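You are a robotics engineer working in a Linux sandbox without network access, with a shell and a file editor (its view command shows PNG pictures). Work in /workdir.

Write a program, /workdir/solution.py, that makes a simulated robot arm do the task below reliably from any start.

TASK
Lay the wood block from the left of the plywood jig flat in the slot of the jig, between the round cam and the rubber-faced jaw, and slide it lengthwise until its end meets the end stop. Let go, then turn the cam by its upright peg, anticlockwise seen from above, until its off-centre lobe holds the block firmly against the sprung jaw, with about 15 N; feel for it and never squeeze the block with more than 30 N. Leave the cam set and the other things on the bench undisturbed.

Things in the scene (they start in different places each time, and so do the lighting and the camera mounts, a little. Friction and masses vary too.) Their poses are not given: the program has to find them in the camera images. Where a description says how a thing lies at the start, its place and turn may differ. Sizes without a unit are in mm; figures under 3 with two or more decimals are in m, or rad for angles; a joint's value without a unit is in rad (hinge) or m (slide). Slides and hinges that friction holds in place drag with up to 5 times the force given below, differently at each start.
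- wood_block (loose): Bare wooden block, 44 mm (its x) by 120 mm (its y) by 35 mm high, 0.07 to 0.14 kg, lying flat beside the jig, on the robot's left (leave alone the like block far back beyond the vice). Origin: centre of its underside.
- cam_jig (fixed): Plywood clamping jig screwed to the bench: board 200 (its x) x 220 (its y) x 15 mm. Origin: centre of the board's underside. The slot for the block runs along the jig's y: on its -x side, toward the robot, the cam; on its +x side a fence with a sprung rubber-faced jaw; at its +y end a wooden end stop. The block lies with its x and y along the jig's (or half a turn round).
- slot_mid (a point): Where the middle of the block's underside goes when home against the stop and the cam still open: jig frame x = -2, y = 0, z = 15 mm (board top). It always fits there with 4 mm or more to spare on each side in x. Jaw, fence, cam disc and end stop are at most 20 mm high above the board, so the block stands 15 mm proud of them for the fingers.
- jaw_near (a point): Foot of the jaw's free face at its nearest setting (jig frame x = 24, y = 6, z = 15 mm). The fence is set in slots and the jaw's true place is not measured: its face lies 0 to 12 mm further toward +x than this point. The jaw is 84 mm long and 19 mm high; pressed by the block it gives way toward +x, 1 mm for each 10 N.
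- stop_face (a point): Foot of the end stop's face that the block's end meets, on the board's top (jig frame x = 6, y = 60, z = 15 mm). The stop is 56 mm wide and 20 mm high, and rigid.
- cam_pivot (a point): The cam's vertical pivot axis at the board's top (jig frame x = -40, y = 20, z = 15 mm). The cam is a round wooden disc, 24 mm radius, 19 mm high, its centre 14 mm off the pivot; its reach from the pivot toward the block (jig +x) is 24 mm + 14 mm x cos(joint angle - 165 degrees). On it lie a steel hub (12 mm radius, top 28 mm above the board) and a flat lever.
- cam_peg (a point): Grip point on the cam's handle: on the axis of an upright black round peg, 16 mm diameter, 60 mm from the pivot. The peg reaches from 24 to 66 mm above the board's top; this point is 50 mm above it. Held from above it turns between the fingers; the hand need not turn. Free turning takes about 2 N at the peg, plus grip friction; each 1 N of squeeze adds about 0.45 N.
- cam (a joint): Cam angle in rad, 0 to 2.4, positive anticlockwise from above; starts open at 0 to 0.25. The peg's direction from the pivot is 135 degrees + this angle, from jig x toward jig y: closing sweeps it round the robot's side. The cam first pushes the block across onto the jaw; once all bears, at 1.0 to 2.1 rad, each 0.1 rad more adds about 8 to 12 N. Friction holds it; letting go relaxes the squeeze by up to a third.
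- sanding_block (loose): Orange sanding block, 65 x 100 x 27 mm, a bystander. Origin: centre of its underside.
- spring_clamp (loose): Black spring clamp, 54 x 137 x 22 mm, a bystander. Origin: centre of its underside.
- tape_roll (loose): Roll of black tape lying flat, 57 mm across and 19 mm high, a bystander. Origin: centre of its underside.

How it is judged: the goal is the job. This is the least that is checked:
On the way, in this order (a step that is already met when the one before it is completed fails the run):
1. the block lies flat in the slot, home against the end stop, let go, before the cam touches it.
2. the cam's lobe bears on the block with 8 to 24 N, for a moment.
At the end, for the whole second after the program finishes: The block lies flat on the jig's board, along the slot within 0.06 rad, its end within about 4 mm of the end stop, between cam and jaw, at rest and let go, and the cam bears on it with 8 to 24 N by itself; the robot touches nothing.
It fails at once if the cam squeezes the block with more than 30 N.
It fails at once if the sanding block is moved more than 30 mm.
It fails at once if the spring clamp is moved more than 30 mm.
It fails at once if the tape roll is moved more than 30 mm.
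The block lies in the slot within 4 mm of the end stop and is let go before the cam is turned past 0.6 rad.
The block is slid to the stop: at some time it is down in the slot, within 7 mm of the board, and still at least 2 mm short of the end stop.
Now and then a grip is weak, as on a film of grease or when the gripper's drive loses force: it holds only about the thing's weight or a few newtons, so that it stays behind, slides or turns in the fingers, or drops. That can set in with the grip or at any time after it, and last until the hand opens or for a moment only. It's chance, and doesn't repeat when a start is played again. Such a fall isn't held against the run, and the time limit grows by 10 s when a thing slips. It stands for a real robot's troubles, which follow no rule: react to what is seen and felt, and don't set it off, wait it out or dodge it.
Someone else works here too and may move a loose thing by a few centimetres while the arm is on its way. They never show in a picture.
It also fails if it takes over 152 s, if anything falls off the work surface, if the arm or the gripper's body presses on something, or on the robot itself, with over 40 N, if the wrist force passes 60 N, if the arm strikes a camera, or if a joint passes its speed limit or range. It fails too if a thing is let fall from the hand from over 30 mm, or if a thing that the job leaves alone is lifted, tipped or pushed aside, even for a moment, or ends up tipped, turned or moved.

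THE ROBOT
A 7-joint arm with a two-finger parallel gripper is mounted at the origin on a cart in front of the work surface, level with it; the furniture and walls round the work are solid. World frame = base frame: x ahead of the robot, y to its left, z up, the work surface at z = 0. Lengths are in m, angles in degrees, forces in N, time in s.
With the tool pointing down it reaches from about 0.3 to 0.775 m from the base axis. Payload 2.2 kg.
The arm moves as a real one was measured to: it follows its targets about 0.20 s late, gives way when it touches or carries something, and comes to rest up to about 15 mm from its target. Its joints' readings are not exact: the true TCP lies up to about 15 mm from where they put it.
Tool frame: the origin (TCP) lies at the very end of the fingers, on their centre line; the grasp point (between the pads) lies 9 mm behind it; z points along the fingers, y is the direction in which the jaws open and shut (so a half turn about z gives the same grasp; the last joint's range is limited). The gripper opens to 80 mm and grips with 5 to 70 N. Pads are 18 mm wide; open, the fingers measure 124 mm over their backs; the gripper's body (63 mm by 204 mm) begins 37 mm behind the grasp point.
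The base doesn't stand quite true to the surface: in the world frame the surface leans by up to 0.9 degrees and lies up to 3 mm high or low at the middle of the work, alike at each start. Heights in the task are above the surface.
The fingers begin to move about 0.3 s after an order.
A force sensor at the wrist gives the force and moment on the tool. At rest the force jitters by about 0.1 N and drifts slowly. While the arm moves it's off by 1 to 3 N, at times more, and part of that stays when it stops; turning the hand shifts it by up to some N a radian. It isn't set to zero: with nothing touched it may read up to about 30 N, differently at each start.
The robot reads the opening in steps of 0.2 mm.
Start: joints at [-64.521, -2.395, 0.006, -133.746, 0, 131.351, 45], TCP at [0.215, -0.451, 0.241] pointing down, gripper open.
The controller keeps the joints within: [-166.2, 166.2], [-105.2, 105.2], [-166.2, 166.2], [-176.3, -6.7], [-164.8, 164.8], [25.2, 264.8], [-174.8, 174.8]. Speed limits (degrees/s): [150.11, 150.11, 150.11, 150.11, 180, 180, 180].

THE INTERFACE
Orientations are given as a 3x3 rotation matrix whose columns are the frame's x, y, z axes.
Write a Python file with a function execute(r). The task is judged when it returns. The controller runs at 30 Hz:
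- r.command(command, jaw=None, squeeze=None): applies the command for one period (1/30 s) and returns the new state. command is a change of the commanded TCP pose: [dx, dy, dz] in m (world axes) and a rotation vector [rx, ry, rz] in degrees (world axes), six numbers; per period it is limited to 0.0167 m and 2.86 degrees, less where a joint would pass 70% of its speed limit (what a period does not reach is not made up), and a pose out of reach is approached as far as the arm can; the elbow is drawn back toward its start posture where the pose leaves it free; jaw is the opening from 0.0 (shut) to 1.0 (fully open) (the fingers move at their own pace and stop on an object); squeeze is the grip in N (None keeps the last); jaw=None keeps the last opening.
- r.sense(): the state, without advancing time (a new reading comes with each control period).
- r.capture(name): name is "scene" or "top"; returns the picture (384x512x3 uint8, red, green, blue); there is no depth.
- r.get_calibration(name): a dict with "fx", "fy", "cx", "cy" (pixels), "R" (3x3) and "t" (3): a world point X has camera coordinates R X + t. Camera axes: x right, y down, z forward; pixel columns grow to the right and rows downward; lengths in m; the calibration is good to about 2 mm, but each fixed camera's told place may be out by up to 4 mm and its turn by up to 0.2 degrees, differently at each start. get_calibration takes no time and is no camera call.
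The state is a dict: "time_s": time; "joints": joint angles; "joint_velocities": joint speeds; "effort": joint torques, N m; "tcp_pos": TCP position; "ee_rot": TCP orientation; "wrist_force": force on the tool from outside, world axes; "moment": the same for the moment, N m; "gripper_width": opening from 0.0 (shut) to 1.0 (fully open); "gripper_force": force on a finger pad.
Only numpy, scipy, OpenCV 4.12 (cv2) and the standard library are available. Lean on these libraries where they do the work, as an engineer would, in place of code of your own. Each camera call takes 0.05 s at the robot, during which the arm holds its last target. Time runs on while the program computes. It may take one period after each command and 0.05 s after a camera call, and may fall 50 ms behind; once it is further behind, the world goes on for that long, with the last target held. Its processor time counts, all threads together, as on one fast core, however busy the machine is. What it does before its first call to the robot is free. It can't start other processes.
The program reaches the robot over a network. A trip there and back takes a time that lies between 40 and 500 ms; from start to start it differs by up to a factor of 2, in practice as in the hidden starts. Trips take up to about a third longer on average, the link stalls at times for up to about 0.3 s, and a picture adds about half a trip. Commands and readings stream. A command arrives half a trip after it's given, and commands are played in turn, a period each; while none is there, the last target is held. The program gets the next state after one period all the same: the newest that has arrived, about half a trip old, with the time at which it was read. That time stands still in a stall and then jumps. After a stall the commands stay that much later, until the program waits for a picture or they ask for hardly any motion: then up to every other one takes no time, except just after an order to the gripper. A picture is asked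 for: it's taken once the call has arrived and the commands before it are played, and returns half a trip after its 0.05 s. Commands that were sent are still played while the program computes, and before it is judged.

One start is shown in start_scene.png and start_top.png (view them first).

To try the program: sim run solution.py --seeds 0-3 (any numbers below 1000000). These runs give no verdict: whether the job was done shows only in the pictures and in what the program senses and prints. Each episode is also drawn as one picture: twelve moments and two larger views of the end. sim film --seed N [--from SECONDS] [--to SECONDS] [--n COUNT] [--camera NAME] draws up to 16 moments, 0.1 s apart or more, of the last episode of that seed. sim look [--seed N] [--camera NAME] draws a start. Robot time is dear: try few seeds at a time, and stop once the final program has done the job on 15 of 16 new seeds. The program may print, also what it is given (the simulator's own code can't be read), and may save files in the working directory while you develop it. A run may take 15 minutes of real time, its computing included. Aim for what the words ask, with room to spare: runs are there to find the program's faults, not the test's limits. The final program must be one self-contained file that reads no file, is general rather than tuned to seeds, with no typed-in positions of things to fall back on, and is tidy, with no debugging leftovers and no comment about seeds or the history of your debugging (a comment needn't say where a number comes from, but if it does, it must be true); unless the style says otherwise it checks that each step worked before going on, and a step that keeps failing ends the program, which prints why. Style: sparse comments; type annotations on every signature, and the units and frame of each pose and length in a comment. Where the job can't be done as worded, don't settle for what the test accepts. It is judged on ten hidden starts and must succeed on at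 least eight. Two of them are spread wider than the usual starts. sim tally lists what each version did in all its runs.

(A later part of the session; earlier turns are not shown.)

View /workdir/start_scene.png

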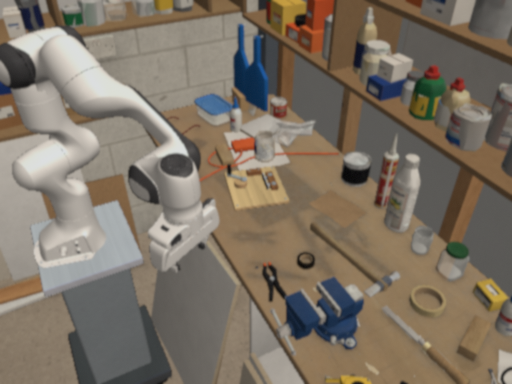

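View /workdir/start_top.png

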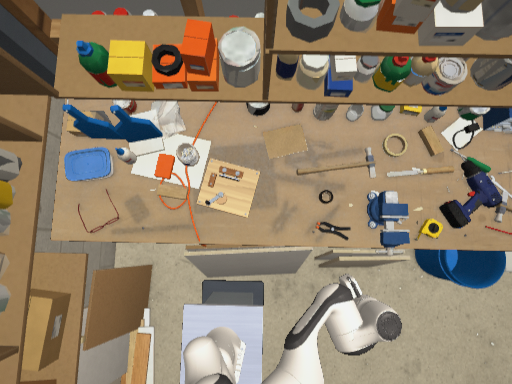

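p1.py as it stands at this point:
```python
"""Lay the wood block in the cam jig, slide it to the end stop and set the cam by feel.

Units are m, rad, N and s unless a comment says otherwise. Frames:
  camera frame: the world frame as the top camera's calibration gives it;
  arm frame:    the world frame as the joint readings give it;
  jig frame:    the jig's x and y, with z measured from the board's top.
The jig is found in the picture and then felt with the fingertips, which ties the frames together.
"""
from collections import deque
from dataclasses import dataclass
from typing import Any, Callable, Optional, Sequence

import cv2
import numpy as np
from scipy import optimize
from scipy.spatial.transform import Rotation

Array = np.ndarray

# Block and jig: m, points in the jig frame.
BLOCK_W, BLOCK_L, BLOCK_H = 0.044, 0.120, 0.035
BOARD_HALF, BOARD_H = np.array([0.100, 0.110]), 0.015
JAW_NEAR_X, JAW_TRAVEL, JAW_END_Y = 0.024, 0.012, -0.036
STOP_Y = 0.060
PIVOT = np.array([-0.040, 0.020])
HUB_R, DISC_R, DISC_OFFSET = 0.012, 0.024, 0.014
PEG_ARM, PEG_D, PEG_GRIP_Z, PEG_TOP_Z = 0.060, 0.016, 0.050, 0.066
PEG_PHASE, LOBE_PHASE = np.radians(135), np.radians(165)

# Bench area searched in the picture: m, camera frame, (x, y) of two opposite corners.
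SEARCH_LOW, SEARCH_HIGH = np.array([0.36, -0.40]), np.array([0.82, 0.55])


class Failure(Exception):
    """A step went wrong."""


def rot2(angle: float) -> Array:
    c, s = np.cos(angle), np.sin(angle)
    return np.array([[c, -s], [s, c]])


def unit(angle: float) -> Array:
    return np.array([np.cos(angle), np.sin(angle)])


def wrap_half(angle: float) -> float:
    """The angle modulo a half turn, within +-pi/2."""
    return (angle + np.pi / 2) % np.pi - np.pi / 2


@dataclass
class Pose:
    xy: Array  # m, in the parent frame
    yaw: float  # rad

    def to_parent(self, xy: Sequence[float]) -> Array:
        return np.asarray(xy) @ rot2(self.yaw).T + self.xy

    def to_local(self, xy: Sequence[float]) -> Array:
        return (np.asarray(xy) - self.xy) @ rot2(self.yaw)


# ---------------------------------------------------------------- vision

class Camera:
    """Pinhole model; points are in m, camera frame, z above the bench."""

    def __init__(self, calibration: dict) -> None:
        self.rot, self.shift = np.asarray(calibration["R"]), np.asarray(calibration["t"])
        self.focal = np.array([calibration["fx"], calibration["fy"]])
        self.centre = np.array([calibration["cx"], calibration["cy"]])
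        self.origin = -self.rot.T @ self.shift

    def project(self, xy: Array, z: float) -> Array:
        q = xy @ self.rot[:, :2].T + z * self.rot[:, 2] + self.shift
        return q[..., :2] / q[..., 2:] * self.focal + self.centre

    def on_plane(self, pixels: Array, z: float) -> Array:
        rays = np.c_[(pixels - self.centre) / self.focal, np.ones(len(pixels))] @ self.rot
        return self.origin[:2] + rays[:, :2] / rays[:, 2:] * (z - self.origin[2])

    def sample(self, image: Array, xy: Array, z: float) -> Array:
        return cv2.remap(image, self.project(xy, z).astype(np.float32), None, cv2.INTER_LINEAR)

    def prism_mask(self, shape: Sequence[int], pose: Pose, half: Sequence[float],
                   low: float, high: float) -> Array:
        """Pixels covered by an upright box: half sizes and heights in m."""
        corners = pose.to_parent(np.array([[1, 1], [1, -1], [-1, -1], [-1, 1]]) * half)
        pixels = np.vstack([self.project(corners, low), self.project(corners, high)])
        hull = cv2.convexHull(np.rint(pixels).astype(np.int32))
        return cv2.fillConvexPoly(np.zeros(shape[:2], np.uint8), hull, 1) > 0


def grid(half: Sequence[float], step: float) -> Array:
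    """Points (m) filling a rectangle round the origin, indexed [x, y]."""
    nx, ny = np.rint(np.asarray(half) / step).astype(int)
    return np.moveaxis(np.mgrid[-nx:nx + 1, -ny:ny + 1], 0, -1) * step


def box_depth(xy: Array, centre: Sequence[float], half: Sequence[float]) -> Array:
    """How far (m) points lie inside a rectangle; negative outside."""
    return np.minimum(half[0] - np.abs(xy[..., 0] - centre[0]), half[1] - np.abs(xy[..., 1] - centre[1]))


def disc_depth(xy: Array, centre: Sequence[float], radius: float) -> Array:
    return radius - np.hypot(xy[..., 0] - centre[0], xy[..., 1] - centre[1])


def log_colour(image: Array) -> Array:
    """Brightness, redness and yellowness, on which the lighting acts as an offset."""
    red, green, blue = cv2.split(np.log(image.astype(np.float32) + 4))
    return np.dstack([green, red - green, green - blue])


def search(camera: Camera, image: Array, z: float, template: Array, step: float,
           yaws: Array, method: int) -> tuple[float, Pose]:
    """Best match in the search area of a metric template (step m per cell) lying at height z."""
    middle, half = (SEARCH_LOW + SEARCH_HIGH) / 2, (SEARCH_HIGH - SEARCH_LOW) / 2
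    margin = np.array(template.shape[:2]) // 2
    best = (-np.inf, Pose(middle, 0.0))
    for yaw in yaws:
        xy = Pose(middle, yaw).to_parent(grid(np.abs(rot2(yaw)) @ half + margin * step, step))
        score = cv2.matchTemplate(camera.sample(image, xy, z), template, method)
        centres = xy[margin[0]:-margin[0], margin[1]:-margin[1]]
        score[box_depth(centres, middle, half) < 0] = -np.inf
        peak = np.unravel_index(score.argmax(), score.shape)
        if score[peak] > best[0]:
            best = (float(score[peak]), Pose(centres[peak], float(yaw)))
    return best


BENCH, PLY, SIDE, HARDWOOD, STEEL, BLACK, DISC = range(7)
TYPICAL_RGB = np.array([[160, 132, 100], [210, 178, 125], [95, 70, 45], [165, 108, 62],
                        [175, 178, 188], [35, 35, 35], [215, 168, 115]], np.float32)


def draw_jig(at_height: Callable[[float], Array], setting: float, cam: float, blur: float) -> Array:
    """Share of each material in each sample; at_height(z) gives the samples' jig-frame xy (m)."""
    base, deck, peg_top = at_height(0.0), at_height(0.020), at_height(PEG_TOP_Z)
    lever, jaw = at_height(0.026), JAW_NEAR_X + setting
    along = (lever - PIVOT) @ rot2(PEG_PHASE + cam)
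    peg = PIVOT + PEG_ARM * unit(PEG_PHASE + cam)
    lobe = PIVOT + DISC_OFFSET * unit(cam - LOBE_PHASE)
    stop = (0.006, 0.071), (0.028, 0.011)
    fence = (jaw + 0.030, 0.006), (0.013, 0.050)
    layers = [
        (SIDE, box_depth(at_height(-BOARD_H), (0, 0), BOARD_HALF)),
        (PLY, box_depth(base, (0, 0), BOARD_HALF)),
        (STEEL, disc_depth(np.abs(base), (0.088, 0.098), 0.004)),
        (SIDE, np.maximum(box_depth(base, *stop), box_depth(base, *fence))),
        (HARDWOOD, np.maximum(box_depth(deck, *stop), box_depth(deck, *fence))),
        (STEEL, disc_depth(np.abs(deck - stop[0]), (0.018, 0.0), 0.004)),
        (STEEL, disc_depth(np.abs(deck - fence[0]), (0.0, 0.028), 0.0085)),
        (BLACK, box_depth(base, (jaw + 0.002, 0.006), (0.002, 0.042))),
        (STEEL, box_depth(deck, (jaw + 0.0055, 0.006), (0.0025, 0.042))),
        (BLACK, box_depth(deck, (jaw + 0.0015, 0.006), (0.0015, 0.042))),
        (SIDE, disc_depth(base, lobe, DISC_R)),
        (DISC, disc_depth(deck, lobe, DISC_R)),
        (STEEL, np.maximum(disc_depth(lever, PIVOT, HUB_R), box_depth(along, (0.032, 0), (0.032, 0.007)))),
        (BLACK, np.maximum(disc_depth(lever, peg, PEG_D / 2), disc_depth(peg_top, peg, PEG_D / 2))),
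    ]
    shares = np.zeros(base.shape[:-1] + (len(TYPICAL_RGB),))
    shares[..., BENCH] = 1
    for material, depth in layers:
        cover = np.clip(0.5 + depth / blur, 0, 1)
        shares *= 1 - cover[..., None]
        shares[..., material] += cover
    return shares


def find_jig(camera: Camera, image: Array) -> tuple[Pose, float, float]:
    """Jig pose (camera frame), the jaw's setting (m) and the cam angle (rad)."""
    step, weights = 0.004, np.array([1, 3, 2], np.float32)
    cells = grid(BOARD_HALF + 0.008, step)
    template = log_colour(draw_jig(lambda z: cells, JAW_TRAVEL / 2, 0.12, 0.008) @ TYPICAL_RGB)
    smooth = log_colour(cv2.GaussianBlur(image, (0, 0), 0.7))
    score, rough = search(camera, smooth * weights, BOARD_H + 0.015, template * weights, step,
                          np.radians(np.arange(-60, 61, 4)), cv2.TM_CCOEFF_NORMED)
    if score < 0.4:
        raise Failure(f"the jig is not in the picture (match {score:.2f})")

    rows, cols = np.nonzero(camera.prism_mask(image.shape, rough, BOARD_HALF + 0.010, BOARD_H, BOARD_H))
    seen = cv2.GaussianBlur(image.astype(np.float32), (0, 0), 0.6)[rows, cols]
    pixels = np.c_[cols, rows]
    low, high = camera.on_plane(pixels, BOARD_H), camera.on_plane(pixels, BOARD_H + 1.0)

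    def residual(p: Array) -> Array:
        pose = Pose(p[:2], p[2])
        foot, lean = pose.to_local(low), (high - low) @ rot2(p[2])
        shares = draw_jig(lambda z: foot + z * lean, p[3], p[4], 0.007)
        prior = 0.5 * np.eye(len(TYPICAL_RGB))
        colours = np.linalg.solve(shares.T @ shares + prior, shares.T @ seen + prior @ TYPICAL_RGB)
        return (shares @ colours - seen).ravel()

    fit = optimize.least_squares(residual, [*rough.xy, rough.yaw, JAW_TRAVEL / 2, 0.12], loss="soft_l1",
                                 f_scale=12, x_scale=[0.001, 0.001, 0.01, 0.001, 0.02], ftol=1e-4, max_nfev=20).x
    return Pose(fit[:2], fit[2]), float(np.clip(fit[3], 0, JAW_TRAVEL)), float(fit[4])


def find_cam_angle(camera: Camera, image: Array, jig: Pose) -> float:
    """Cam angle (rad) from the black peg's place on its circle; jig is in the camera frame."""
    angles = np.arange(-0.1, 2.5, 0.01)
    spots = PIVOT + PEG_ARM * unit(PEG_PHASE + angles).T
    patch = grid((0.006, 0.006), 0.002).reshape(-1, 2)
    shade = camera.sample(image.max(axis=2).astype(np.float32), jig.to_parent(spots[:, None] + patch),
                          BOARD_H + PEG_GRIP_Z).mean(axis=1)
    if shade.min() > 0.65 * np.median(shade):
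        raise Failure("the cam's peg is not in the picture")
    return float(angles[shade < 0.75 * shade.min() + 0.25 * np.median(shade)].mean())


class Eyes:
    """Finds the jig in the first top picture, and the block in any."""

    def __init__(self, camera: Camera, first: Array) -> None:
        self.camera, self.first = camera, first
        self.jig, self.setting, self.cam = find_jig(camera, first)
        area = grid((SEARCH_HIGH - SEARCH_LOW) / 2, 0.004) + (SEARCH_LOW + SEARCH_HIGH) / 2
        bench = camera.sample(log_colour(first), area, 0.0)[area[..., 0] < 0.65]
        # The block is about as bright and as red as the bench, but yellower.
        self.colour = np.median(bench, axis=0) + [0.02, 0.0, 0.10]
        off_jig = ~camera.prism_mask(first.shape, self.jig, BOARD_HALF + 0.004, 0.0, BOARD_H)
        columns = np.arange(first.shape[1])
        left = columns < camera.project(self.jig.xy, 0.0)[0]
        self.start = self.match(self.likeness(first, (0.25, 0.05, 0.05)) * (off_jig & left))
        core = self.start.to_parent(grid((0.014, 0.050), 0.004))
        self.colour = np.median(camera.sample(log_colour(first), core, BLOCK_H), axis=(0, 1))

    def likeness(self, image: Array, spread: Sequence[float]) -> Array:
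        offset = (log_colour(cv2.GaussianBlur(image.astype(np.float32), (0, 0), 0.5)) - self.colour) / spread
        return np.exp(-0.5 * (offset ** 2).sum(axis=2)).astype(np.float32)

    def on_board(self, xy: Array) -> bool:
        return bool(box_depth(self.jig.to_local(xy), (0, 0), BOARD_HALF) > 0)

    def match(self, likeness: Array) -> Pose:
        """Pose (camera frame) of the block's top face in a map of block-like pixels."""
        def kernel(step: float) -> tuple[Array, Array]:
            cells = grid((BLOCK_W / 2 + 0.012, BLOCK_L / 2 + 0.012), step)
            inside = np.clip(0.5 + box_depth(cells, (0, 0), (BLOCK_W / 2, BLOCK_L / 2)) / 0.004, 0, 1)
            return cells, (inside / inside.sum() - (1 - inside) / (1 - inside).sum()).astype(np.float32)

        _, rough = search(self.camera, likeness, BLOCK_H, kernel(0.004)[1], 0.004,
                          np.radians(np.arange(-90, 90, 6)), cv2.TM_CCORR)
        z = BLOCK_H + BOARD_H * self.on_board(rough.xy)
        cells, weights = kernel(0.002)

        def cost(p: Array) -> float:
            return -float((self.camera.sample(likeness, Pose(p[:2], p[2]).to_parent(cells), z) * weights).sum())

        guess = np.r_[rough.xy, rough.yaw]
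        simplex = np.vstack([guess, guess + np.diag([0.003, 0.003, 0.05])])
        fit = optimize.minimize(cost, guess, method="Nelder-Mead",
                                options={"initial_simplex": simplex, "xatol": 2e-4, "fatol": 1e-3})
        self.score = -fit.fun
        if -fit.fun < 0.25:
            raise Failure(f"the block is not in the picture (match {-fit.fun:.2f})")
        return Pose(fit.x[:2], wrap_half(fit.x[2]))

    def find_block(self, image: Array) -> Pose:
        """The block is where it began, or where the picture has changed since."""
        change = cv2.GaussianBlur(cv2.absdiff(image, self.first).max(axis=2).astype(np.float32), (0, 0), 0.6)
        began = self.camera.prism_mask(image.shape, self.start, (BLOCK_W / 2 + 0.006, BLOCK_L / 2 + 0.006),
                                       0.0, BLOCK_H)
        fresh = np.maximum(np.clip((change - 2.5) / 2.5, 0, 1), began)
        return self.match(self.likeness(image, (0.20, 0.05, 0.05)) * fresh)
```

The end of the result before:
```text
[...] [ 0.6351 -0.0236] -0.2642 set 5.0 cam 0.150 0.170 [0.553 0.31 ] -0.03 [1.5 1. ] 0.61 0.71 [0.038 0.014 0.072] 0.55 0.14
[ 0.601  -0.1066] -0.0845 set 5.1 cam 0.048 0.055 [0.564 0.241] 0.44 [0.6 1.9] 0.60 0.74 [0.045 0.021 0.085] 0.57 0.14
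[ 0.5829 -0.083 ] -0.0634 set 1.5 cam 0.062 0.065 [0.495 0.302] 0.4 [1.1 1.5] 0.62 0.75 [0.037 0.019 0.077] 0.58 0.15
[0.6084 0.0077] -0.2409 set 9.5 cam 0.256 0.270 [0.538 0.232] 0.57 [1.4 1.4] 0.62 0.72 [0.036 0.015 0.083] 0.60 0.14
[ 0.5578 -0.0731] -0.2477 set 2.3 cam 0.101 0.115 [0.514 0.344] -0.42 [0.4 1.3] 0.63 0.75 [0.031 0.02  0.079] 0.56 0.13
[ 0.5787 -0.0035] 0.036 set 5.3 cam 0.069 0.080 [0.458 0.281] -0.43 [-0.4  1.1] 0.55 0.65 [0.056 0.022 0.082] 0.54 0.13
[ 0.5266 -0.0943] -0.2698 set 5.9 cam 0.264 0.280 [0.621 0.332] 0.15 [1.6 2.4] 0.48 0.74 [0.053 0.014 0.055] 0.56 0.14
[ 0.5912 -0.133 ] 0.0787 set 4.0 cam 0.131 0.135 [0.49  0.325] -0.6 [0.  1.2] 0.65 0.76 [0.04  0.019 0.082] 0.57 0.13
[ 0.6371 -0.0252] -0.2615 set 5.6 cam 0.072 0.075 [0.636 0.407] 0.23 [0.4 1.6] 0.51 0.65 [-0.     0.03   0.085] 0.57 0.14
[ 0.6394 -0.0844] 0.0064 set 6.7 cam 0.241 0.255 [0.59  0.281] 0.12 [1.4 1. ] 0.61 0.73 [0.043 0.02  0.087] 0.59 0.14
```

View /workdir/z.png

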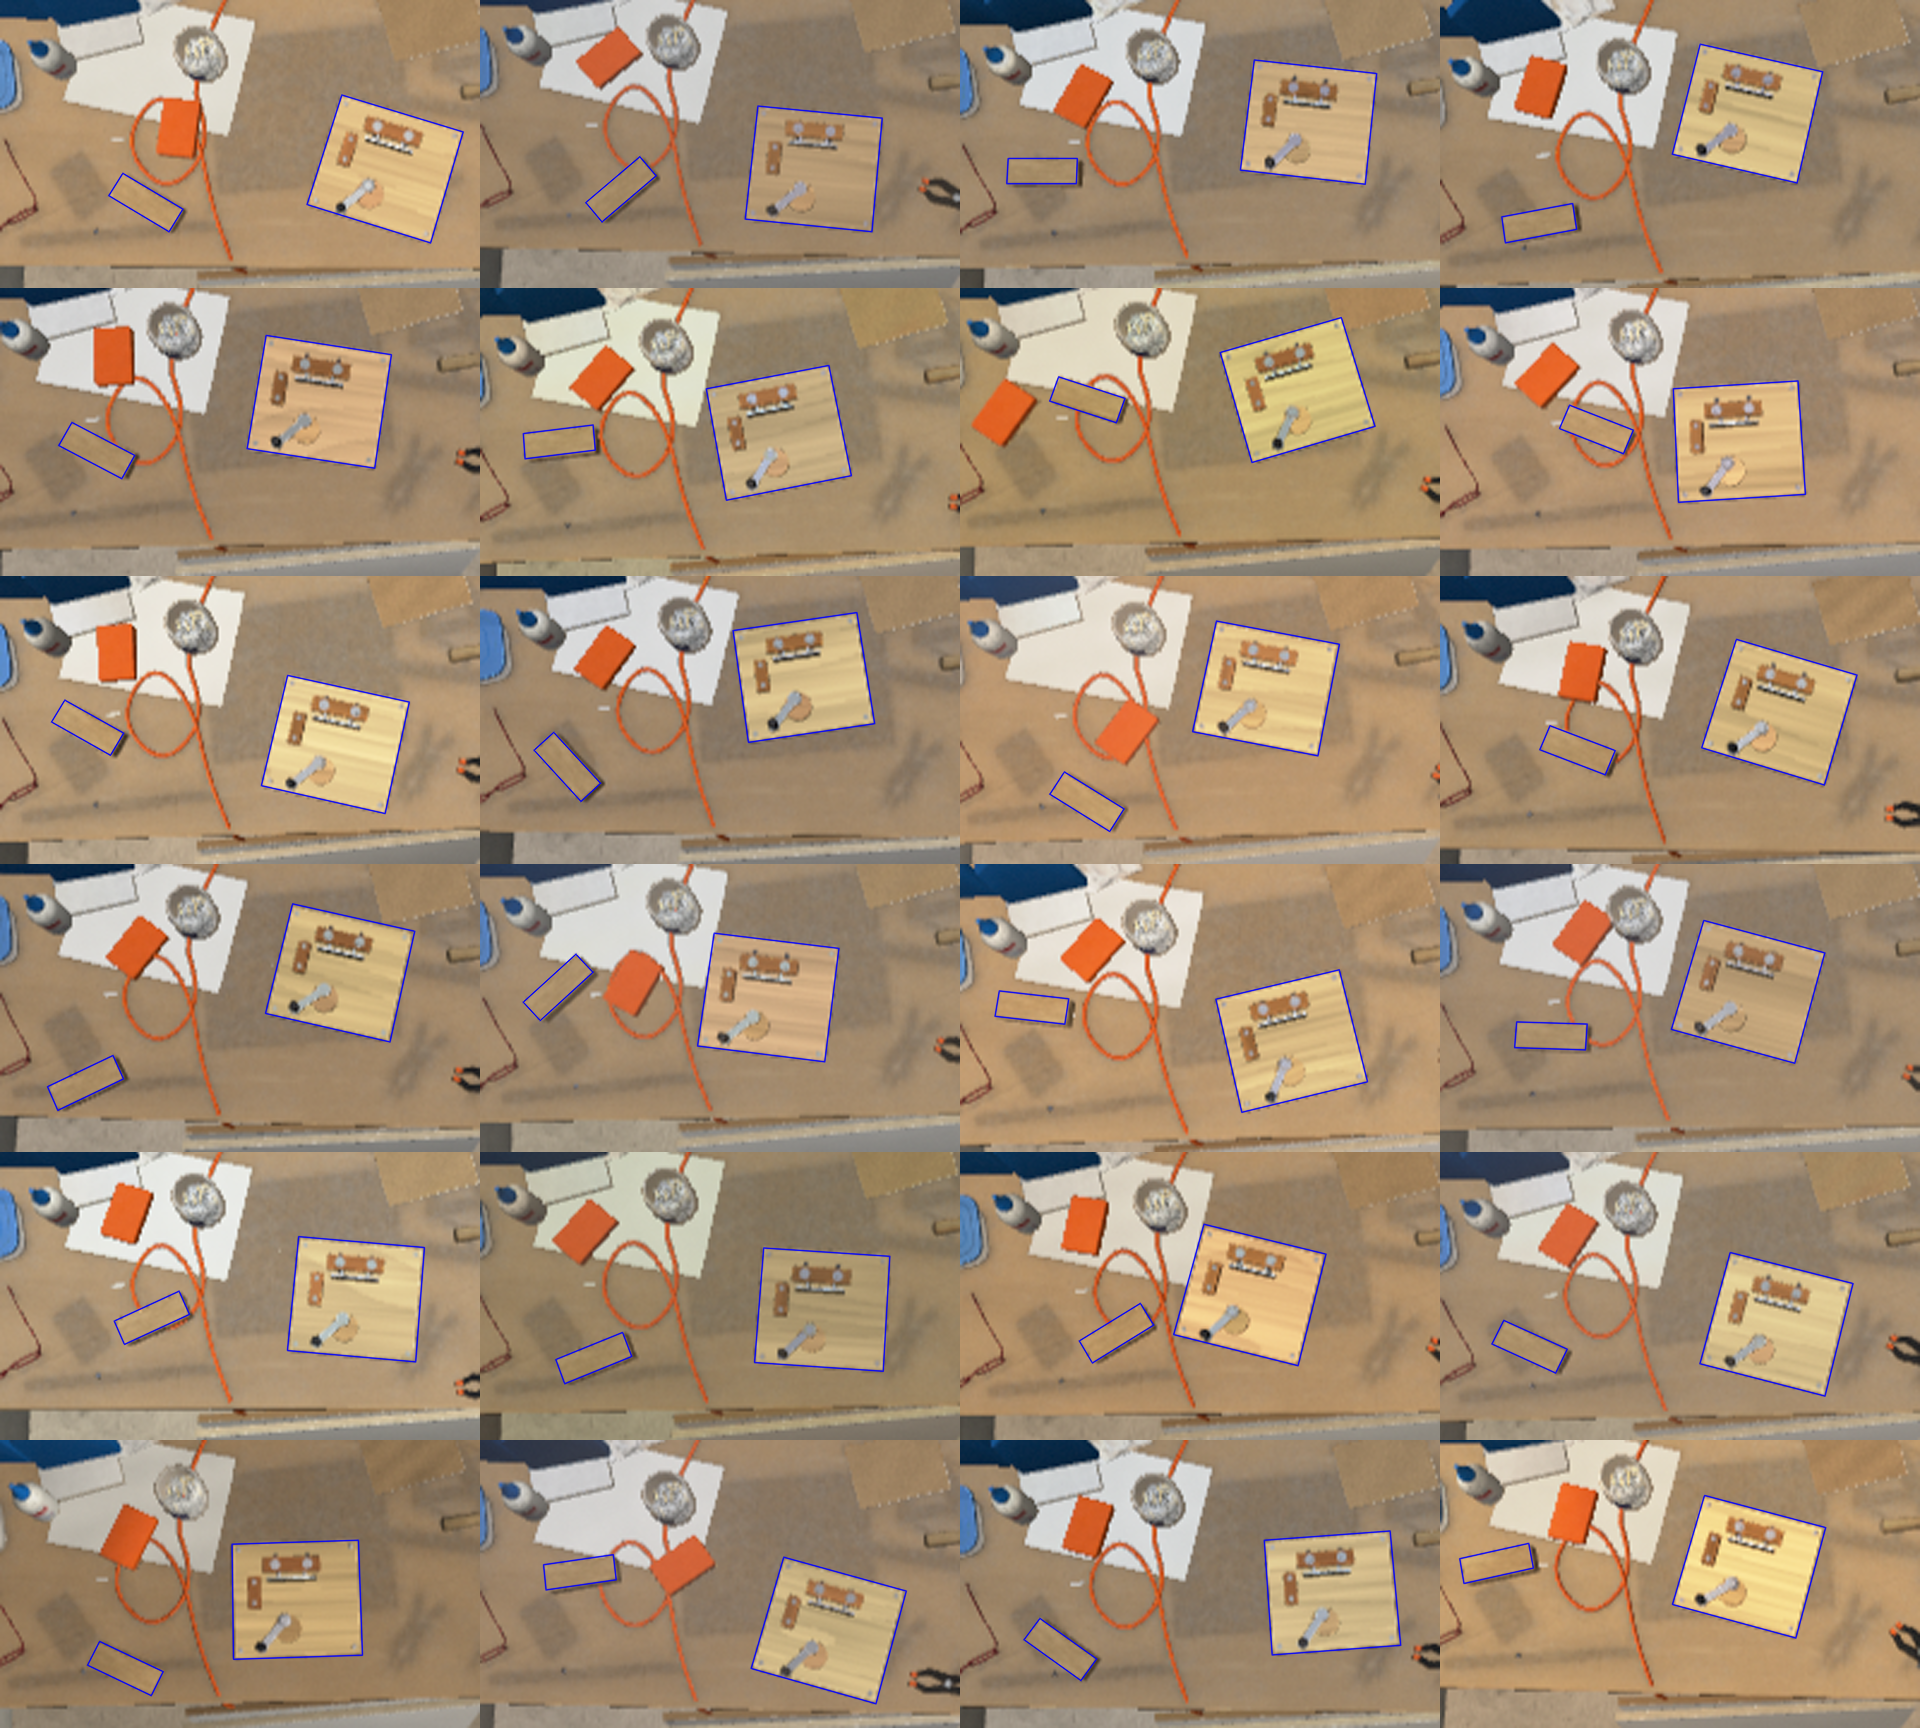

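```bash
cd /workdir; sed -i 's/\[0.02, 0.0, 0.10\]/[0.04, 0.018, 0.09]/; s/(BLOCK_W \/ 2 + 0.006, BLOCK_L \/ 2 + 0.006)/(BLOCK_W \/ 2 + 0.014, BLOCK_L \/ 2 + 0.014)/' p1.py
cat > p2.py <<'E'


# ---------------------------------------------------------------- arm

PERIOD = 1 / 30
JAW_SPAN, PAD_HALF, PAD_BEHIND_TCP = 0.080, 0.009, 0.009  # m
UP, DOWN = np.array([0.0, 0.0, 1.0]), np.array([0.0, 0.0, -1.0])

# Links as modified Denavit-Hartenberg rows (a m, d m, alpha degrees); last wrist joint to TCP in m.
LINKS = [(0, 0.333, 0), (0, 0, -90), (0, 0.316, 90), (0.0825, 0, 90), (-0.0825, 0.384, -90), (0, 0, 90), (0.088, 0, 90)]
FLANGE, WRIST_TO_TCP = 0.107, 0.2194
# Model of the arm's give: joint and flange springs (SI), and each joint's friction and bias (N m).
JOINT_SPRINGS = np.diag([40.0, 30, 50, 25, 35, 25, 10])
FLANGE_SPRINGS = np.diag([750.0, 750, 750, 15, 15, 15])
JOINT_FRICTION = np.array([0.55, 1.25, 0.55, 1.1, 0.5, 0.5, 0.35])
JOINT_BIAS = np.array([0.0, -1.2, 0.0, 1.0, 0.0, 0.43, 0.0])


def jacobian(joints: Array, reach: float) -> Array:
    """Arm-frame Jacobian of the point `reach` m along the last joint's axis; joints in rad."""
    frame, frames = np.eye(4), []
    for (a, d, alpha), angle in zip(LINKS, joints):
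        ca, sa, c, s = np.cos(np.radians(alpha)), np.sin(np.radians(alpha)), np.cos(angle), np.sin(angle)
        frame = frame @ [[c, -s, 0, a], [s * ca, c * ca, -sa, -sa * d], [s * sa, c * sa, ca, ca * d], [0, 0, 0, 1]]
        frames.append(frame)
    axes, origins = np.array(frames)[:, :3, 2], np.array(frames)[:, :3, 3]
    return np.hstack([np.cross(axes, origins[-1] + reach * axes[-1] - origins), axes]).T


def pointing_down(yaw: float) -> Rotation:
    return Rotation.from_euler("xz", [np.pi, yaw])


def limited(vector: Array, length: float) -> Array:
    return vector * min(1.0, length / max(np.linalg.norm(vector), 1e-12))


class Arm:
    """Keeps the TCP, pointing down, on a goal: position (m, arm frame) and yaw (rad) of the tool's x.

    The command leads the goal by what joint friction is expected to take, plus a slowly learnt trim.
    """

    def __init__(self, robot: Any) -> None:
        self.robot = robot
        self.state = robot.sense()
        self.sent_pos, self.sent_rot = self.pos.copy(), Rotation.from_matrix(self.state["ee_rot"])
        self.goal, self.yaw = self.pos.copy(), self.measured_yaw
        self.lead, self.trim, self.drag = np.zeros(6), np.zeros(6), np.zeros(7)
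        self.trail = deque([np.r_[self.goal, self.yaw]] * 30, maxlen=30)
        self.states = deque([self.state], maxlen=60)
        self.grip: dict = {}

    @property
    def pos(self) -> Array:
        return np.asarray(self.state["tcp_pos"])

    @property
    def measured_yaw(self) -> float:
        return float(np.arctan2(self.state["ee_rot"][1][0], self.state["ee_rot"][0][0]))

    @property
    def opening(self) -> float:
        """Gap between the pads, m."""
        return self.state["gripper_width"] * JAW_SPAN

    def mean(self, key: str, count: int) -> Array:
        return np.mean([state[key] for state in list(self.states)[-count:]], axis=0)

    def set_fingers(self, opening: float, squeeze: float = 40.0) -> None:
        """Order an opening (m) with the next step."""
        self.grip = {"jaw": opening / JAW_SPAN, "squeeze": squeeze}

    def step(self, goal: Array, yaw: float, free: Array = np.eye(3)) -> None:
        """One period. `free` projects onto the directions in which nothing is meant to block the hand."""
        joints = np.radians(self.state["joints"])
        tcp, flange = jacobian(joints, WRIST_TO_TCP), jacobian(joints, FLANGE)
        turns = np.linalg.pinv(tcp) @ np.r_[goal - self.goal, 0, 0, yaw - self.yaw]
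        self.drag = np.clip(self.drag + turns / 0.001, -1, 1)
        springs = JOINT_SPRINGS + flange.T @ FLANGE_SPRINGS @ flange
        lead = tcp @ np.linalg.solve(springs, JOINT_BIAS + JOINT_FRICTION * self.drag)
        self.lead += 0.4 * (lead - self.lead)
        self.goal, self.yaw = np.array(goal, float), yaw
        self.trail.append(np.r_[goal, yaw])
        self.learn_trim(free)

        shift = self.lead + self.trim
        move = limited(goal + shift[:3] - self.sent_pos, 0.016)
        turn = Rotation.from_rotvec(shift[3:]) * pointing_down(yaw) * self.sent_rot.inv()
        turn = limited(turn.as_rotvec(), np.radians(2.8))
        self.sent_pos, self.sent_rot = self.sent_pos + move, Rotation.from_rotvec(turn) * self.sent_rot
        self.state = self.robot.command([*move, *np.degrees(turn)], **self.grip)
        self.grip = {}
        self.states.append(self.state)

    def learn_trim(self, free: Array) -> None:
        """Integrate the distance to the recent path, so that the link's delay does not count as error."""
        trail = np.array(self.trail)
        if np.linalg.norm((trail[-1] - trail[0]) * [1, 1, 1, 0.1]) > 0.06:
            return
        errors = trail[6:22] - np.r_[self.pos, self.measured_yaw]
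        errors[:, 3] = wrap_half(errors[:, 3])
        error = errors[np.linalg.norm(errors * [1, 1, 1, 0.1], axis=1).argmin()]
        tilt = np.cross(np.asarray(self.state["ee_rot"])[:, 2], DOWN)
        self.trim[:3] = limited(self.trim[:3] + PERIOD * free @ limited(error[:3], 0.006), 0.015)
        if np.trace(free) > 2.5:
            self.trim[3:] = limited(self.trim[3:] + 0.7 * PERIOD * limited(np.r_[tilt[:2], error[3]], 0.02), 0.04)

    def hold(self, seconds: float, free: Array = np.eye(3)) -> None:
        for _ in range(round(seconds / PERIOD)):
            self.step(self.goal, self.yaw, free)

    def move(self, goal: Array, yaw: Optional[float] = None, speed: float = 0.22, free: Array = np.eye(3),
             abort: Callable[[], bool] = lambda: False) -> bool:
        """Straight move at a mean speed (m/s); False if `abort` cut it short."""
        start, start_yaw = self.goal, self.yaw
        yaw = start_yaw if yaw is None else yaw
        distance = np.linalg.norm(goal - start)
        seconds = max(distance / speed, 2.6 * np.sqrt(distance), abs(yaw - start_yaw) / 0.9, 0.2)
        for u in np.linspace(0, 1, int(seconds / PERIOD) + 2)[1:]:
            blend = u * u * (3 - 2 * u)
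            self.step(start + blend * (goal - start), start_yaw + blend * (yaw - start_yaw), free)
            if abort():
                return False
        return True

    def settle(self, tolerance: float = 0.002, patience: float = 2.5) -> None:
        """Wait for the hand to rest within a tolerance (m) of its goal."""
        for _ in range(round(patience / PERIOD)):
            self.step(self.goal, self.yaw)
            still = np.linalg.norm(self.pos - self.states[-min(6, len(self.states))]["tcp_pos"]) < 0.0012
            if still and np.linalg.norm(self.pos - self.goal) < tolerance and self.state is not self.states[-2]:
                return
        if np.linalg.norm(self.pos - self.goal) > 0.012:
            raise Failure("the hand did not get to where it was sent")

    def feel(self, direction: Array, travel: float, speed: float = 0.015,
             threshold: float = 4.0) -> Optional[tuple[Array, float]]:
        """Advance up to `travel` m until something pushes back: TCP (m, arm frame) and force (N) there."""
        free = np.eye(3) - np.outer(direction, direction)
        zero, start = self.mean("wrist_force", 6), self.goal

        def push(count: int) -> float:
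            return float((zero - self.mean("wrist_force", count)) @ direction)

        done, waited = 0.0, 0.0
        while waited < 0.9:
            if done >= travel:
                waited += PERIOD
            done = min(done + speed * PERIOD, travel)
            self.step(start + done * direction, self.yaw, free if push(3) < threshold / 2 else np.zeros((3, 3)))
            if push(3) > threshold:
                self.hold(0.3, np.zeros((3, 3)))
                if push(4) > threshold:
                    contact, force = self.mean("tcp_pos", 3), push(3)
                    self.move(self.goal + direction * ((contact - self.goal) @ direction), free=np.zeros((3, 3)))
                    return contact, force
        return None


# ---------------------------------------------------------------- task

SURVEY = np.array([0.28, 0.18, 0.20])  # m, arm frame: here the arm hides the work from neither camera
GRIP_DEPTH = 0.012  # m of the block's height between the fingers
CARRY_Z = 0.080  # m, block's underside above the board: clears the peg
LAY_SHORT = 0.030  # m short of the end stop
SLIDE_GRIP_Y = -0.018  # m from the block's middle: keeps the finger clear of the cam's hub
PEG_N_PER_N, SQUEEZE_PER_RAD = 0.45, 100.0
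HELD_SQUEEZE = 17.5  # N while the peg is held; it relaxes on letting go
ATTEMPTS = 4


class Job:
    def __init__(self, robot: Any) -> None:
        self.robot, self.arm = robot, Arm(robot)
        self.scene = Camera(robot.get_calibration("scene"))
        self.eyes = Eyes(Camera(robot.get_calibration("top")), robot.capture("top"))
        self.jaw_x = JAW_NEAR_X + self.eyes.setting  # m, jig frame
        # The jig in the arm frame and the height (m) of its board's top; measure_jig corrects both.
        self.jig, self.board_z = Pose(self.eyes.jig.xy.copy(), self.eyes.jig.yaw), BOARD_H
        self.across, self.along = np.r_[unit(self.jig.yaw), 0], np.r_[unit(self.jig.yaw + np.pi / 2), 0]
        self.slot_yaw = self.jig.yaw + np.pi / 2
        self.log(f"jig {self.jig} setting {self.eyes.setting:.4f} cam {self.eyes.cam:.3f}")

    def log(self, text: str) -> None:
        print(f"{self.arm.state['time_s']:6.1f} s  {text}")

    def at(self, x: float, y: float, z: float) -> Array:
        """Jig-frame point (m) in the arm frame."""
        return np.r_[self.jig.to_parent((x, y)), self.board_z + z]

    def touch(self, what: str, direction: Array, travel: float, speed: float = 0.015) -> tuple[Array, float]:
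        found = self.arm.feel(direction, travel, speed)
        if found is None:
            raise Failure(f"the fingers did not meet {what}")
        return found

    def rise(self, height: float) -> None:
        """Go straight up to at least a height (m) above the board."""
        if self.arm.goal[2] < self.board_z + height:
            self.arm.move(np.r_[self.arm.goal[:2], self.board_z + height])

    def measure_jig(self) -> None:
        """Feel the board's top, the jaw's face and the jaw's end with the shut fingers."""
        arm, lane, skim = self.arm, self.jaw_x - 0.030, 0.009
        arm.set_fingers(0.0)
        arm.move(self.at(lane, -0.065, 0.11), self.jig.yaw)
        arm.move(self.at(lane, -0.065, 0.025))
        arm.settle(0.004)
        self.board_z = self.touch("the board", DOWN, 0.055, 0.018)[0][2]

        arm.move(self.at(lane, -0.065, skim))
        arm.move(self.at(lane, -0.020, skim), speed=0.05)
        arm.settle(0.003)
        contact, force = self.touch("the jaw's face", self.across, 0.050)
        face = self.jig.to_local(contact[:2])[0] + PAD_HALF - force * 1e-4
        self.jig.xy = self.jig.to_parent((face - self.jaw_x, 0.0))

        arm.move(self.at(self.jaw_x - 0.026, -0.030, skim))
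        arm.move(self.at(self.jaw_x - 0.020, -0.070, skim), self.slot_yaw)
        arm.move(self.at(self.jaw_x - 0.003, -0.070, skim))
        arm.settle(0.003)
        contact, _ = self.touch("the jaw's end", self.along, 0.055)
        end = self.jig.to_local(contact[:2])[1] + PAD_HALF
        self.jig.xy = self.jig.to_parent((0.0, end - JAW_END_Y))
        arm.move(arm.goal - 0.006 * self.along)
        offset = np.r_[self.jig.xy - self.eyes.jig.xy, self.board_z - BOARD_H]
        self.log(f"jig felt at {np.round(offset * 1000, 1)} mm from where it was seen")

    def survey(self, yaw: Optional[float] = None) -> Array:
        """Stand clear and take the top picture."""
        self.rise(0.11)
        self.arm.move(SURVEY, yaw, speed=0.28)
        return self.robot.capture("top")

    def in_jig(self, block: Pose) -> Pose:
        return Pose(self.eyes.jig.to_local(block.xy), wrap_half(block.yaw - self.eyes.jig.yaw))

    def in_slot(self, block: Pose) -> bool:
        (x, y), yaw = self.in_jig(block).xy, self.in_jig(block).yaw
        room = PIVOT[0] + HUB_R + BLOCK_W / 2 - 0.003 < x < self.jaw_x - BLOCK_W / 2 + 0.003
        return room and -0.055 < y < 0.004 and abs(yaw) < 0.15

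    def is_home(self, block: Pose) -> bool:
        return self.in_slot(block) and self.in_jig(block).xy[1] > STOP_Y - BLOCK_L / 2 - 0.003

    def has_moved(self, block: Pose, before: Array, after: Array) -> bool:
        """Compare two scene pictures where the block shows from under the hand."""
        floor = BOARD_H * self.eyes.on_board(block.xy)
        tip = floor + BLOCK_H + 0.010
        patch = self.scene.prism_mask(after.shape, block, (BLOCK_W / 2 + 0.006, BLOCK_L / 2 + 0.006), floor, floor + BLOCK_H)
        patch &= ~self.scene.prism_mask(after.shape, block, (0.075, 0.022), tip - 0.008, tip + 0.06)
        patch &= ~self.scene.prism_mask(after.shape, block, (0.112, 0.042), tip + 0.036, tip + 0.40)
        rows, cols = np.nonzero(patch)
        shares = [np.mean(np.abs(after[rows, cols].astype(int) - before[rows + i, cols + j]).max(axis=1) > 10)
                  for i in (-1, 0, 1) for j in (-1, 0, 1)]
        self.log(f"moved? {len(rows)} {min(shares):.2f}")
        return min(shares) > 0.12

    def close_on(self, width: float, squeeze: float, what: str) -> None:
        arm = self.arm
        arm.set_fingers(0.0, squeeze)
        before = arm.opening
        for _ in range(75):
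            arm.step(arm.goal, arm.yaw, np.zeros((3, 3)))
            if arm.opening < before - 0.002 and abs(arm.opening - JAW_SPAN * arm.states[-6]["gripper_width"]) < 0.0003:
                break
        if abs(arm.opening - width) > 0.004:
            raise Failure(f"the fingers shut to {arm.opening * 1000:.0f} mm instead of on {what}")

    def open_to(self, opening: float) -> None:
        """Open the fingers (m) and wait until they have."""
        arm = self.arm
        arm.set_fingers(opening)
        for _ in range(75):
            arm.step(arm.goal, arm.yaw, np.zeros((3, 3)))
            if arm.opening > opening - 0.004:
                return
        raise Failure("the fingers did not open")

    def block_lost(self) -> bool:
        return self.arm.opening < BLOCK_W - 0.006

    def pick(self, block: Pose) -> None:
        """Feel for the block's top, check that it is still where it was seen, and grip its middle."""
        arm = self.arm
        before = self.robot.capture("scene")
        xy = block.xy + self.jig.xy - self.eyes.jig.xy
        near_jig = np.linalg.norm(self.in_jig(block).xy) < 0.19
        top = self.board_z + BLOCK_H - BOARD_H * (not self.eyes.on_board(block.xy))
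        above = 0.045 if near_jig else 0.018
        arm.set_fingers(0.0)
        arm.move(np.r_[xy, top + 0.09], block.yaw + np.pi / 2, speed=0.28)
        arm.move(np.r_[xy, top + above])
        arm.settle(0.003)
        top = self.touch("the block's top", DOWN, above + 0.018)[0][2]
        arm.move(np.r_[xy, top + 0.010])
        arm.hold(0.3)
        arm.set_fingers(0.074)
        arm.hold(0.2)
        if self.has_moved(block, before, self.robot.capture("scene")):
            raise Failure("the block has been moved")
        self.open_to(0.074)
        arm.settle()
        if arm.feel(DOWN, 0.010 + GRIP_DEPTH, 0.025) is not None:
            raise Failure("a finger came down on something")
        arm.settle(0.0015, 1.5)
        self.close_on(BLOCK_W, 50.0, "the block")
        self.grip_z = arm.pos[2] - top + BLOCK_H  # m, TCP above the block's underside
        self.log(f"block gripped {self.grip_z * 1000:.1f} mm above its underside")

    def lay(self) -> Array:
        """Carry the block to the slot and let go of it there; its middle (m, jig frame)."""
        arm = self.arm
        spot = np.array([(PIVOT[0] + HUB_R + self.jaw_x) / 2, STOP_Y - BLOCK_L / 2 - LAY_SHORT])
        high = self.at(*spot, self.grip_z + CARRY_Z)
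        for goal, yaw in ((np.r_[arm.goal[:2], high[2]], None), (high, self.slot_yaw),
                          (self.at(*spot, self.grip_z + 0.028), None)):
            if not arm.move(goal, yaw, abort=self.block_lost):
                raise Failure("the block slipped out of the fingers")
        arm.settle(0.0015)
        if self.block_lost():
            raise Failure("the block slipped out of the fingers")
        height = self.touch("the board with the block", DOWN, 0.036, 0.018)[0][2] - self.board_z - self.grip_z
        lost = self.block_lost()
        self.open_to(0.064)
        if lost or abs(height) > 0.004:
            raise Failure(f"the block did not come down flat ({height * 1000:.0f} mm high)")
        self.log(f"block laid in the slot {height * 1000:.1f}")
        return spot

    def slide(self, middle: Array) -> None:
        """Grip the block lying in the slot (middle: m, jig frame), slide it to the stop and let go."""
        arm, z = self.arm, BLOCK_H - GRIP_DEPTH
        arm.move(self.at(middle[0], middle[1] + SLIDE_GRIP_Y, z))
        arm.settle(0.002, 1.5)
        self.close_on(BLOCK_W, 50.0, "the block in the slot")
        beside_jaw = self.jaw_x - BLOCK_W / 2 - 0.0025
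        arm.move(self.at(beside_jaw, middle[1] + SLIDE_GRIP_Y, z), free=np.diag([1.0, 1.0, 0.0]))
        arm.hold(0.4, np.zeros((3, 3)))
        gap = STOP_Y - BLOCK_L / 2 - middle[1]
        found = arm.feel(self.along, gap + 0.018, 0.012, 6.0)
        arm.hold(0.2, np.zeros((3, 3)))
        self.open_to(0.060)
        if found is None:
            raise Failure("the end stop was not felt")
        self.log(f"block met the stop {(self.jig.to_local(found[0][:2]) * 1000).round(1)} {found[1]:.1f} N")

    def bring_block_home(self) -> Array:
        """Returns the top picture that shows the block home."""
        felt_stop = False
        for attempt in range(ATTEMPTS + 1):
            picture = self.survey(self.peg_yaw(self.eyes.cam) if felt_stop else None)
            block = self.eyes.find_block(picture)
            self.log(f"block seen at {np.round(self.in_jig(block).xy * 1000, 1)} mm in the jig frame {self.in_jig(block).yaw:.3f} {self.eyes.score:.2f}")
            if felt_stop and self.is_home(block):
                return picture
            if attempt == ATTEMPTS:
                break
            felt_stop = False
            try:
                if self.in_slot(block):
                    middle = self.in_jig(block).xy
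                    self.arm.set_fingers(0.064)
                    self.arm.move(self.at(middle[0], middle[1] + SLIDE_GRIP_Y, 0.11), self.slot_yaw)
                    self.arm.move(self.at(middle[0], middle[1] + SLIDE_GRIP_Y, BLOCK_H + 0.010))
                    self.arm.settle()
                else:
                    self.pick(block)
                    middle = self.lay()
                self.slide(middle)
                felt_stop = True
            except Failure as trouble:
                self.log(f"{trouble}; looking again")
                self.open_to(0.064)
        raise Failure("the block could not be brought home to the end stop")

    def peg_yaw(self, cam: float) -> float:
        """Hand yaw at which the pads face along the peg's path."""
        return self.jig.yaw + PEG_PHASE + cam - np.pi

    def peg_point(self, cam: float, z: float = PEG_GRIP_Z - PAD_BEHIND_TCP) -> Array:
        return self.at(*(PIVOT + PEG_ARM * unit(PEG_PHASE + cam)), z)

    def hand_angle(self) -> float:
        """The cam angle (rad) that the hand's place stands for."""
        x, y = (self.jig.to_local(self.arm.pos[:2]) - PIVOT) @ rot2(PEG_PHASE + 1.0)
        return float(np.arctan2(y, x)) + 1.0

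    def set_cam(self, cam: float) -> None:
        arm, stiff = self.arm, np.zeros((3, 3))
        arm.set_fingers(0.050)
        arm.move(self.peg_point(cam, 0.11), self.peg_yaw(cam), speed=0.28)
        arm.move(self.peg_point(cam, PEG_TOP_Z + 0.012))
        arm.settle()
        if arm.feel(DOWN, arm.goal[2] - self.peg_point(cam)[2], 0.035) is not None:
            raise Failure("a finger came down on the peg")
        arm.settle(0.0015, 1.5)
        arm.hold(0.3)
        zero_force, zero_moment = arm.mean("wrist_force", 9), arm.mean("moment", 9)
        self.close_on(PEG_D, 20.0, "the peg")

        bearing = LOBE_PHASE - np.arccos((self.jaw_x - BLOCK_W - PIVOT[0] - DISC_R) / DISC_OFFSET)
        self.log(f"peg gripped at {self.hand_angle():.3f}, bearing expected {bearing:.3f}")
        angles, drags = [], []
        wanted, squeeze = cam, 0.0
        while True:
            angle = self.hand_angle()
            tangent = np.r_[unit(self.jig.yaw + PEG_PHASE + angle + np.pi / 2), 0]
            drag = (zero_force - arm.state["wrist_force"]) @ tangent + (zero_moment - arm.state["moment"])[2] / PEG_ARM
            angles.append(angle)
            drags.append(drag)
            a, d = np.array(angles), np.array(drags)
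            window = (a > angle - 0.45) & (a < angle - 0.25)
            if window.sum() > 5:
                squeeze = (d[-10:].mean() - np.median(d[window])) / PEG_N_PER_N
            DEV.append((arm.state["time_s"], angle, wanted, drag, squeeze, (zero_force - arm.state["wrist_force"]) @ tangent, arm.opening, arm.state["gripper_force"]))
            if squeeze > HELD_SQUEEZE - 2 or angle > 2.3:
                break
            rate = 0.25 if angle < bearing - 0.55 else 0.07
            wanted += rate * PERIOD
            base = min(wanted, angle + 0.7 * rate + 0.02)
            ahead = np.r_[unit(self.jig.yaw + PEG_PHASE + base + np.pi / 2), 0] * PEG_ARM * (wanted - base)
            arm.step(self.peg_point(base) + ahead, self.peg_yaw(base), stiff)
        for _ in range(45):
            arm.step(arm.goal, arm.yaw, stiff)
            drag = (zero_force - arm.state["wrist_force"]) @ tangent + (zero_moment - arm.state["moment"])[2] / PEG_ARM
            DEV.append((arm.state["time_s"], self.hand_angle(), wanted, drag, squeeze, (zero_force - arm.state["wrist_force"]) @ tangent, arm.opening, arm.state["gripper_force"]))
        self.log(f"cam at {self.hand_angle():.3f}")
        arm.move(np.r_[arm.pos[:2], arm.goal[2]], free=stiff)
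        self.open_to(0.050)

    def run(self) -> None:
        self.measure_jig()
        picture = self.bring_block_home()
        self.set_cam(find_cam_angle(self.eyes.camera, picture, self.eyes.jig))
        picture = self.survey()
        block = self.eyes.find_block(picture)
        self.log(f"end {self.in_jig(block)} cam {find_cam_angle(self.eyes.camera, picture, self.eyes.jig):.3f}")


def execute(r: Any) -> None:
    try:
        Job(r).run()
    except Failure as trouble:
        print(f"Stopped: {trouble}")
E
cat > wrap.py <<'E'

DEV=[]
_execute=execute
def execute(r):
    import pickle
    L=[];PICS=[];G=[]
    class W:
        def command(s,c,**k):
            st=r.command(c,**k);L.append((c,k,st));return st
        def capture(s,n):
            im=r.capture(n);PICS.append((n,len(L),im));return im
        def __getattr__(s,a): return getattr(r,a)
    st=Arm.step
    def step(self,goal,yaw,*a,**k):
        st(self,goal,yaw,*a,**k);G.append(np.r_[goal,yaw,self.sent_pos,self.sent_rot.as_rotvec(),self.lead,self.trim,self.drag])
    Arm.step=step
    try:_execute(W())
    finally:
        Arm.step=st
        n=f'data/run_{int(PICS[0][2].sum())}.pkl';print(n)
        pickle.dump(dict(L=L,P=PICS,G=np.array(G),DEV=np.array(DEV),cal={k:r.get_calibration(k) for k in('top','scene')}),open(n,'wb'))
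E
cat > plot.py <<'E'
import cv2,numpy as np
COL=[(200,0,0),(0,140,0),(0,0,220),(160,0,160),(0,140,200),(90,90,90),(0,0,0)]
def panel(series,title='',w=1800,h=260,ylim=None,dots=False):
    im=np.full((h,w,3),255,np.uint8)
    xs=np.concatenate([s[0] for s in series]);ys=np.concatenate([s[1] for s in series])
    x0,x1=xs.min(),xs.max();y0,y1=ylim or (ys.min()-1e-6,ys.max()+1e-6)
    X=lambda x:45+(x-x0)/(x1-x0)*(w-55);Y=lambda y:h-18-(np.clip(y,y0,y1)-y0)/(y1-y0)*(h-30)
    def ticks(a,b,n):
        s=10**np.floor(np.log10((b-a)/n));s*=min([1,2,5,10],key=lambda k:abs((b-a)/n/s/k-1));return np.arange(np.ceil(a/s)*s,b,s)
    for v in ticks(x0,x1,w/70): cv2.line(im,(int(X(v)),0),(int(X(v)),h-15),(225,)*3);cv2.putText(im,'%g'%round(v,4),(int(X(v))-8,h-3),0,.4,(0,0,0))
    for v in ticks(y0,y1,7): cv2.line(im,(45,int(Y(v))),(w,int(Y(v))),(225,)*3);cv2.putText(im,'%g'%round(v,4),(0,int(Y(v))+4),0,.4,(0,0,0))
    for s,c in zip(series,COL): cv2.polylines(im,[np.c_[X(s[0]),Y(s[1])].astype(np.int32)],False,c,1,cv2.LINE_AA)
    cv2.putText(im,title,(55,14),0,.5,(0,0,0));return im
E
cat > show.py <<'E'
import sys,pickle
from plot import *
D=pickle.load(open(sys.argv[1],'rb'));S=[l[2] for l in D['L']];G=D['G']
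g=lambda k:np.array([s[k] for s in S]);t=g('time_s');P=g('tcp_pos');F=g('wrist_force');M=g('moment')
lag=min(range(5,30),key=lambda k:np.abs(P[k:]-G[:-k,:3]).mean());print('lag',lag)
Gd=np.vstack([G[:1]]*lag+[G[:-lag]])
m=(t>float(sys.argv[2]))&(t<float(sys.argv[3])) if len(sys.argv)>2 else t>0
c=lambda A:[(t[m],A[m,i]) for i in range(A.shape[1])]
cv2.imwrite('z.png',cv2.vconcat([panel(c(np.c_[P[:,2],Gd[:,2],g('gripper_width')*.08]*1e3),'z, goal, width',ylim=(0,130)),panel(c((P-Gd[:,:3])*1e3),'err xyz',ylim=(-10,10)),panel(c(G[:,16:19]*1e3),'trim'),panel(c(F-F[0]),'F'),panel(c(M-M[0]),'M'),panel(c(g('gripper_force')[:,None]),'grip',h=130)]))
E
cat p1.py p2.py wrap.py > dev.py; sim run dev.py --seeds 1
```

```text
seed 1: ran (94.12 s, 0.97 s of it while the program computed)
  peaks (forces smoothed over 0.04 s; joint_speed as a share of its limit): {'wrist_N': 12.88, 'joint_speed': 0.45}
  printed:
       0.0 s  jig Pose(xy=array([ 0.64778917, -0.0949363 ]), yaw=np.float64(0.2681872313905733)) setting 0.0029 cam 0.089
      20.6 s  jig felt at [  8.9 -12.8   7.3] mm from where it was seen
      23.4 s  block seen at [ 80.6 347.1] mm in the jig frame -0.598 0.70
      33.3 s  moved? 225 0.00
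      41.8 s  block gripped 21.5 mm above its underside
      50.7 s  the block did not come down flat (17 mm high); looking again
      53.3 s  block seen at [ -4.6 -27.9] mm in the jig frame 0.005 0.62
      62.3 s  the fingers shut to 52 mm instead of on the block in the slot; looking again
      65.9 s  block seen at [ -3.9 -28. ] mm in the jig frame 0.011 0.62
      74.9 s  the fingers shut to 52 mm instead of on the block in the slot; looking again
      78.4 s  block seen at [ -2.8 -28. ] mm in the jig frame 0.020 0.58
      88.0 s  the fingers shut to 53 mm instead of on the block in the slot; looking again
      91.6 s  block seen at [ -2.3 -28.1] mm in the jig frame 0.034 0.58
    Stopped: the block could not be brought home to the end stop
    data/run_69805968.pkl
seed 1 drawn, picture: /workdir/pics/film_10_1.png
1 run
```

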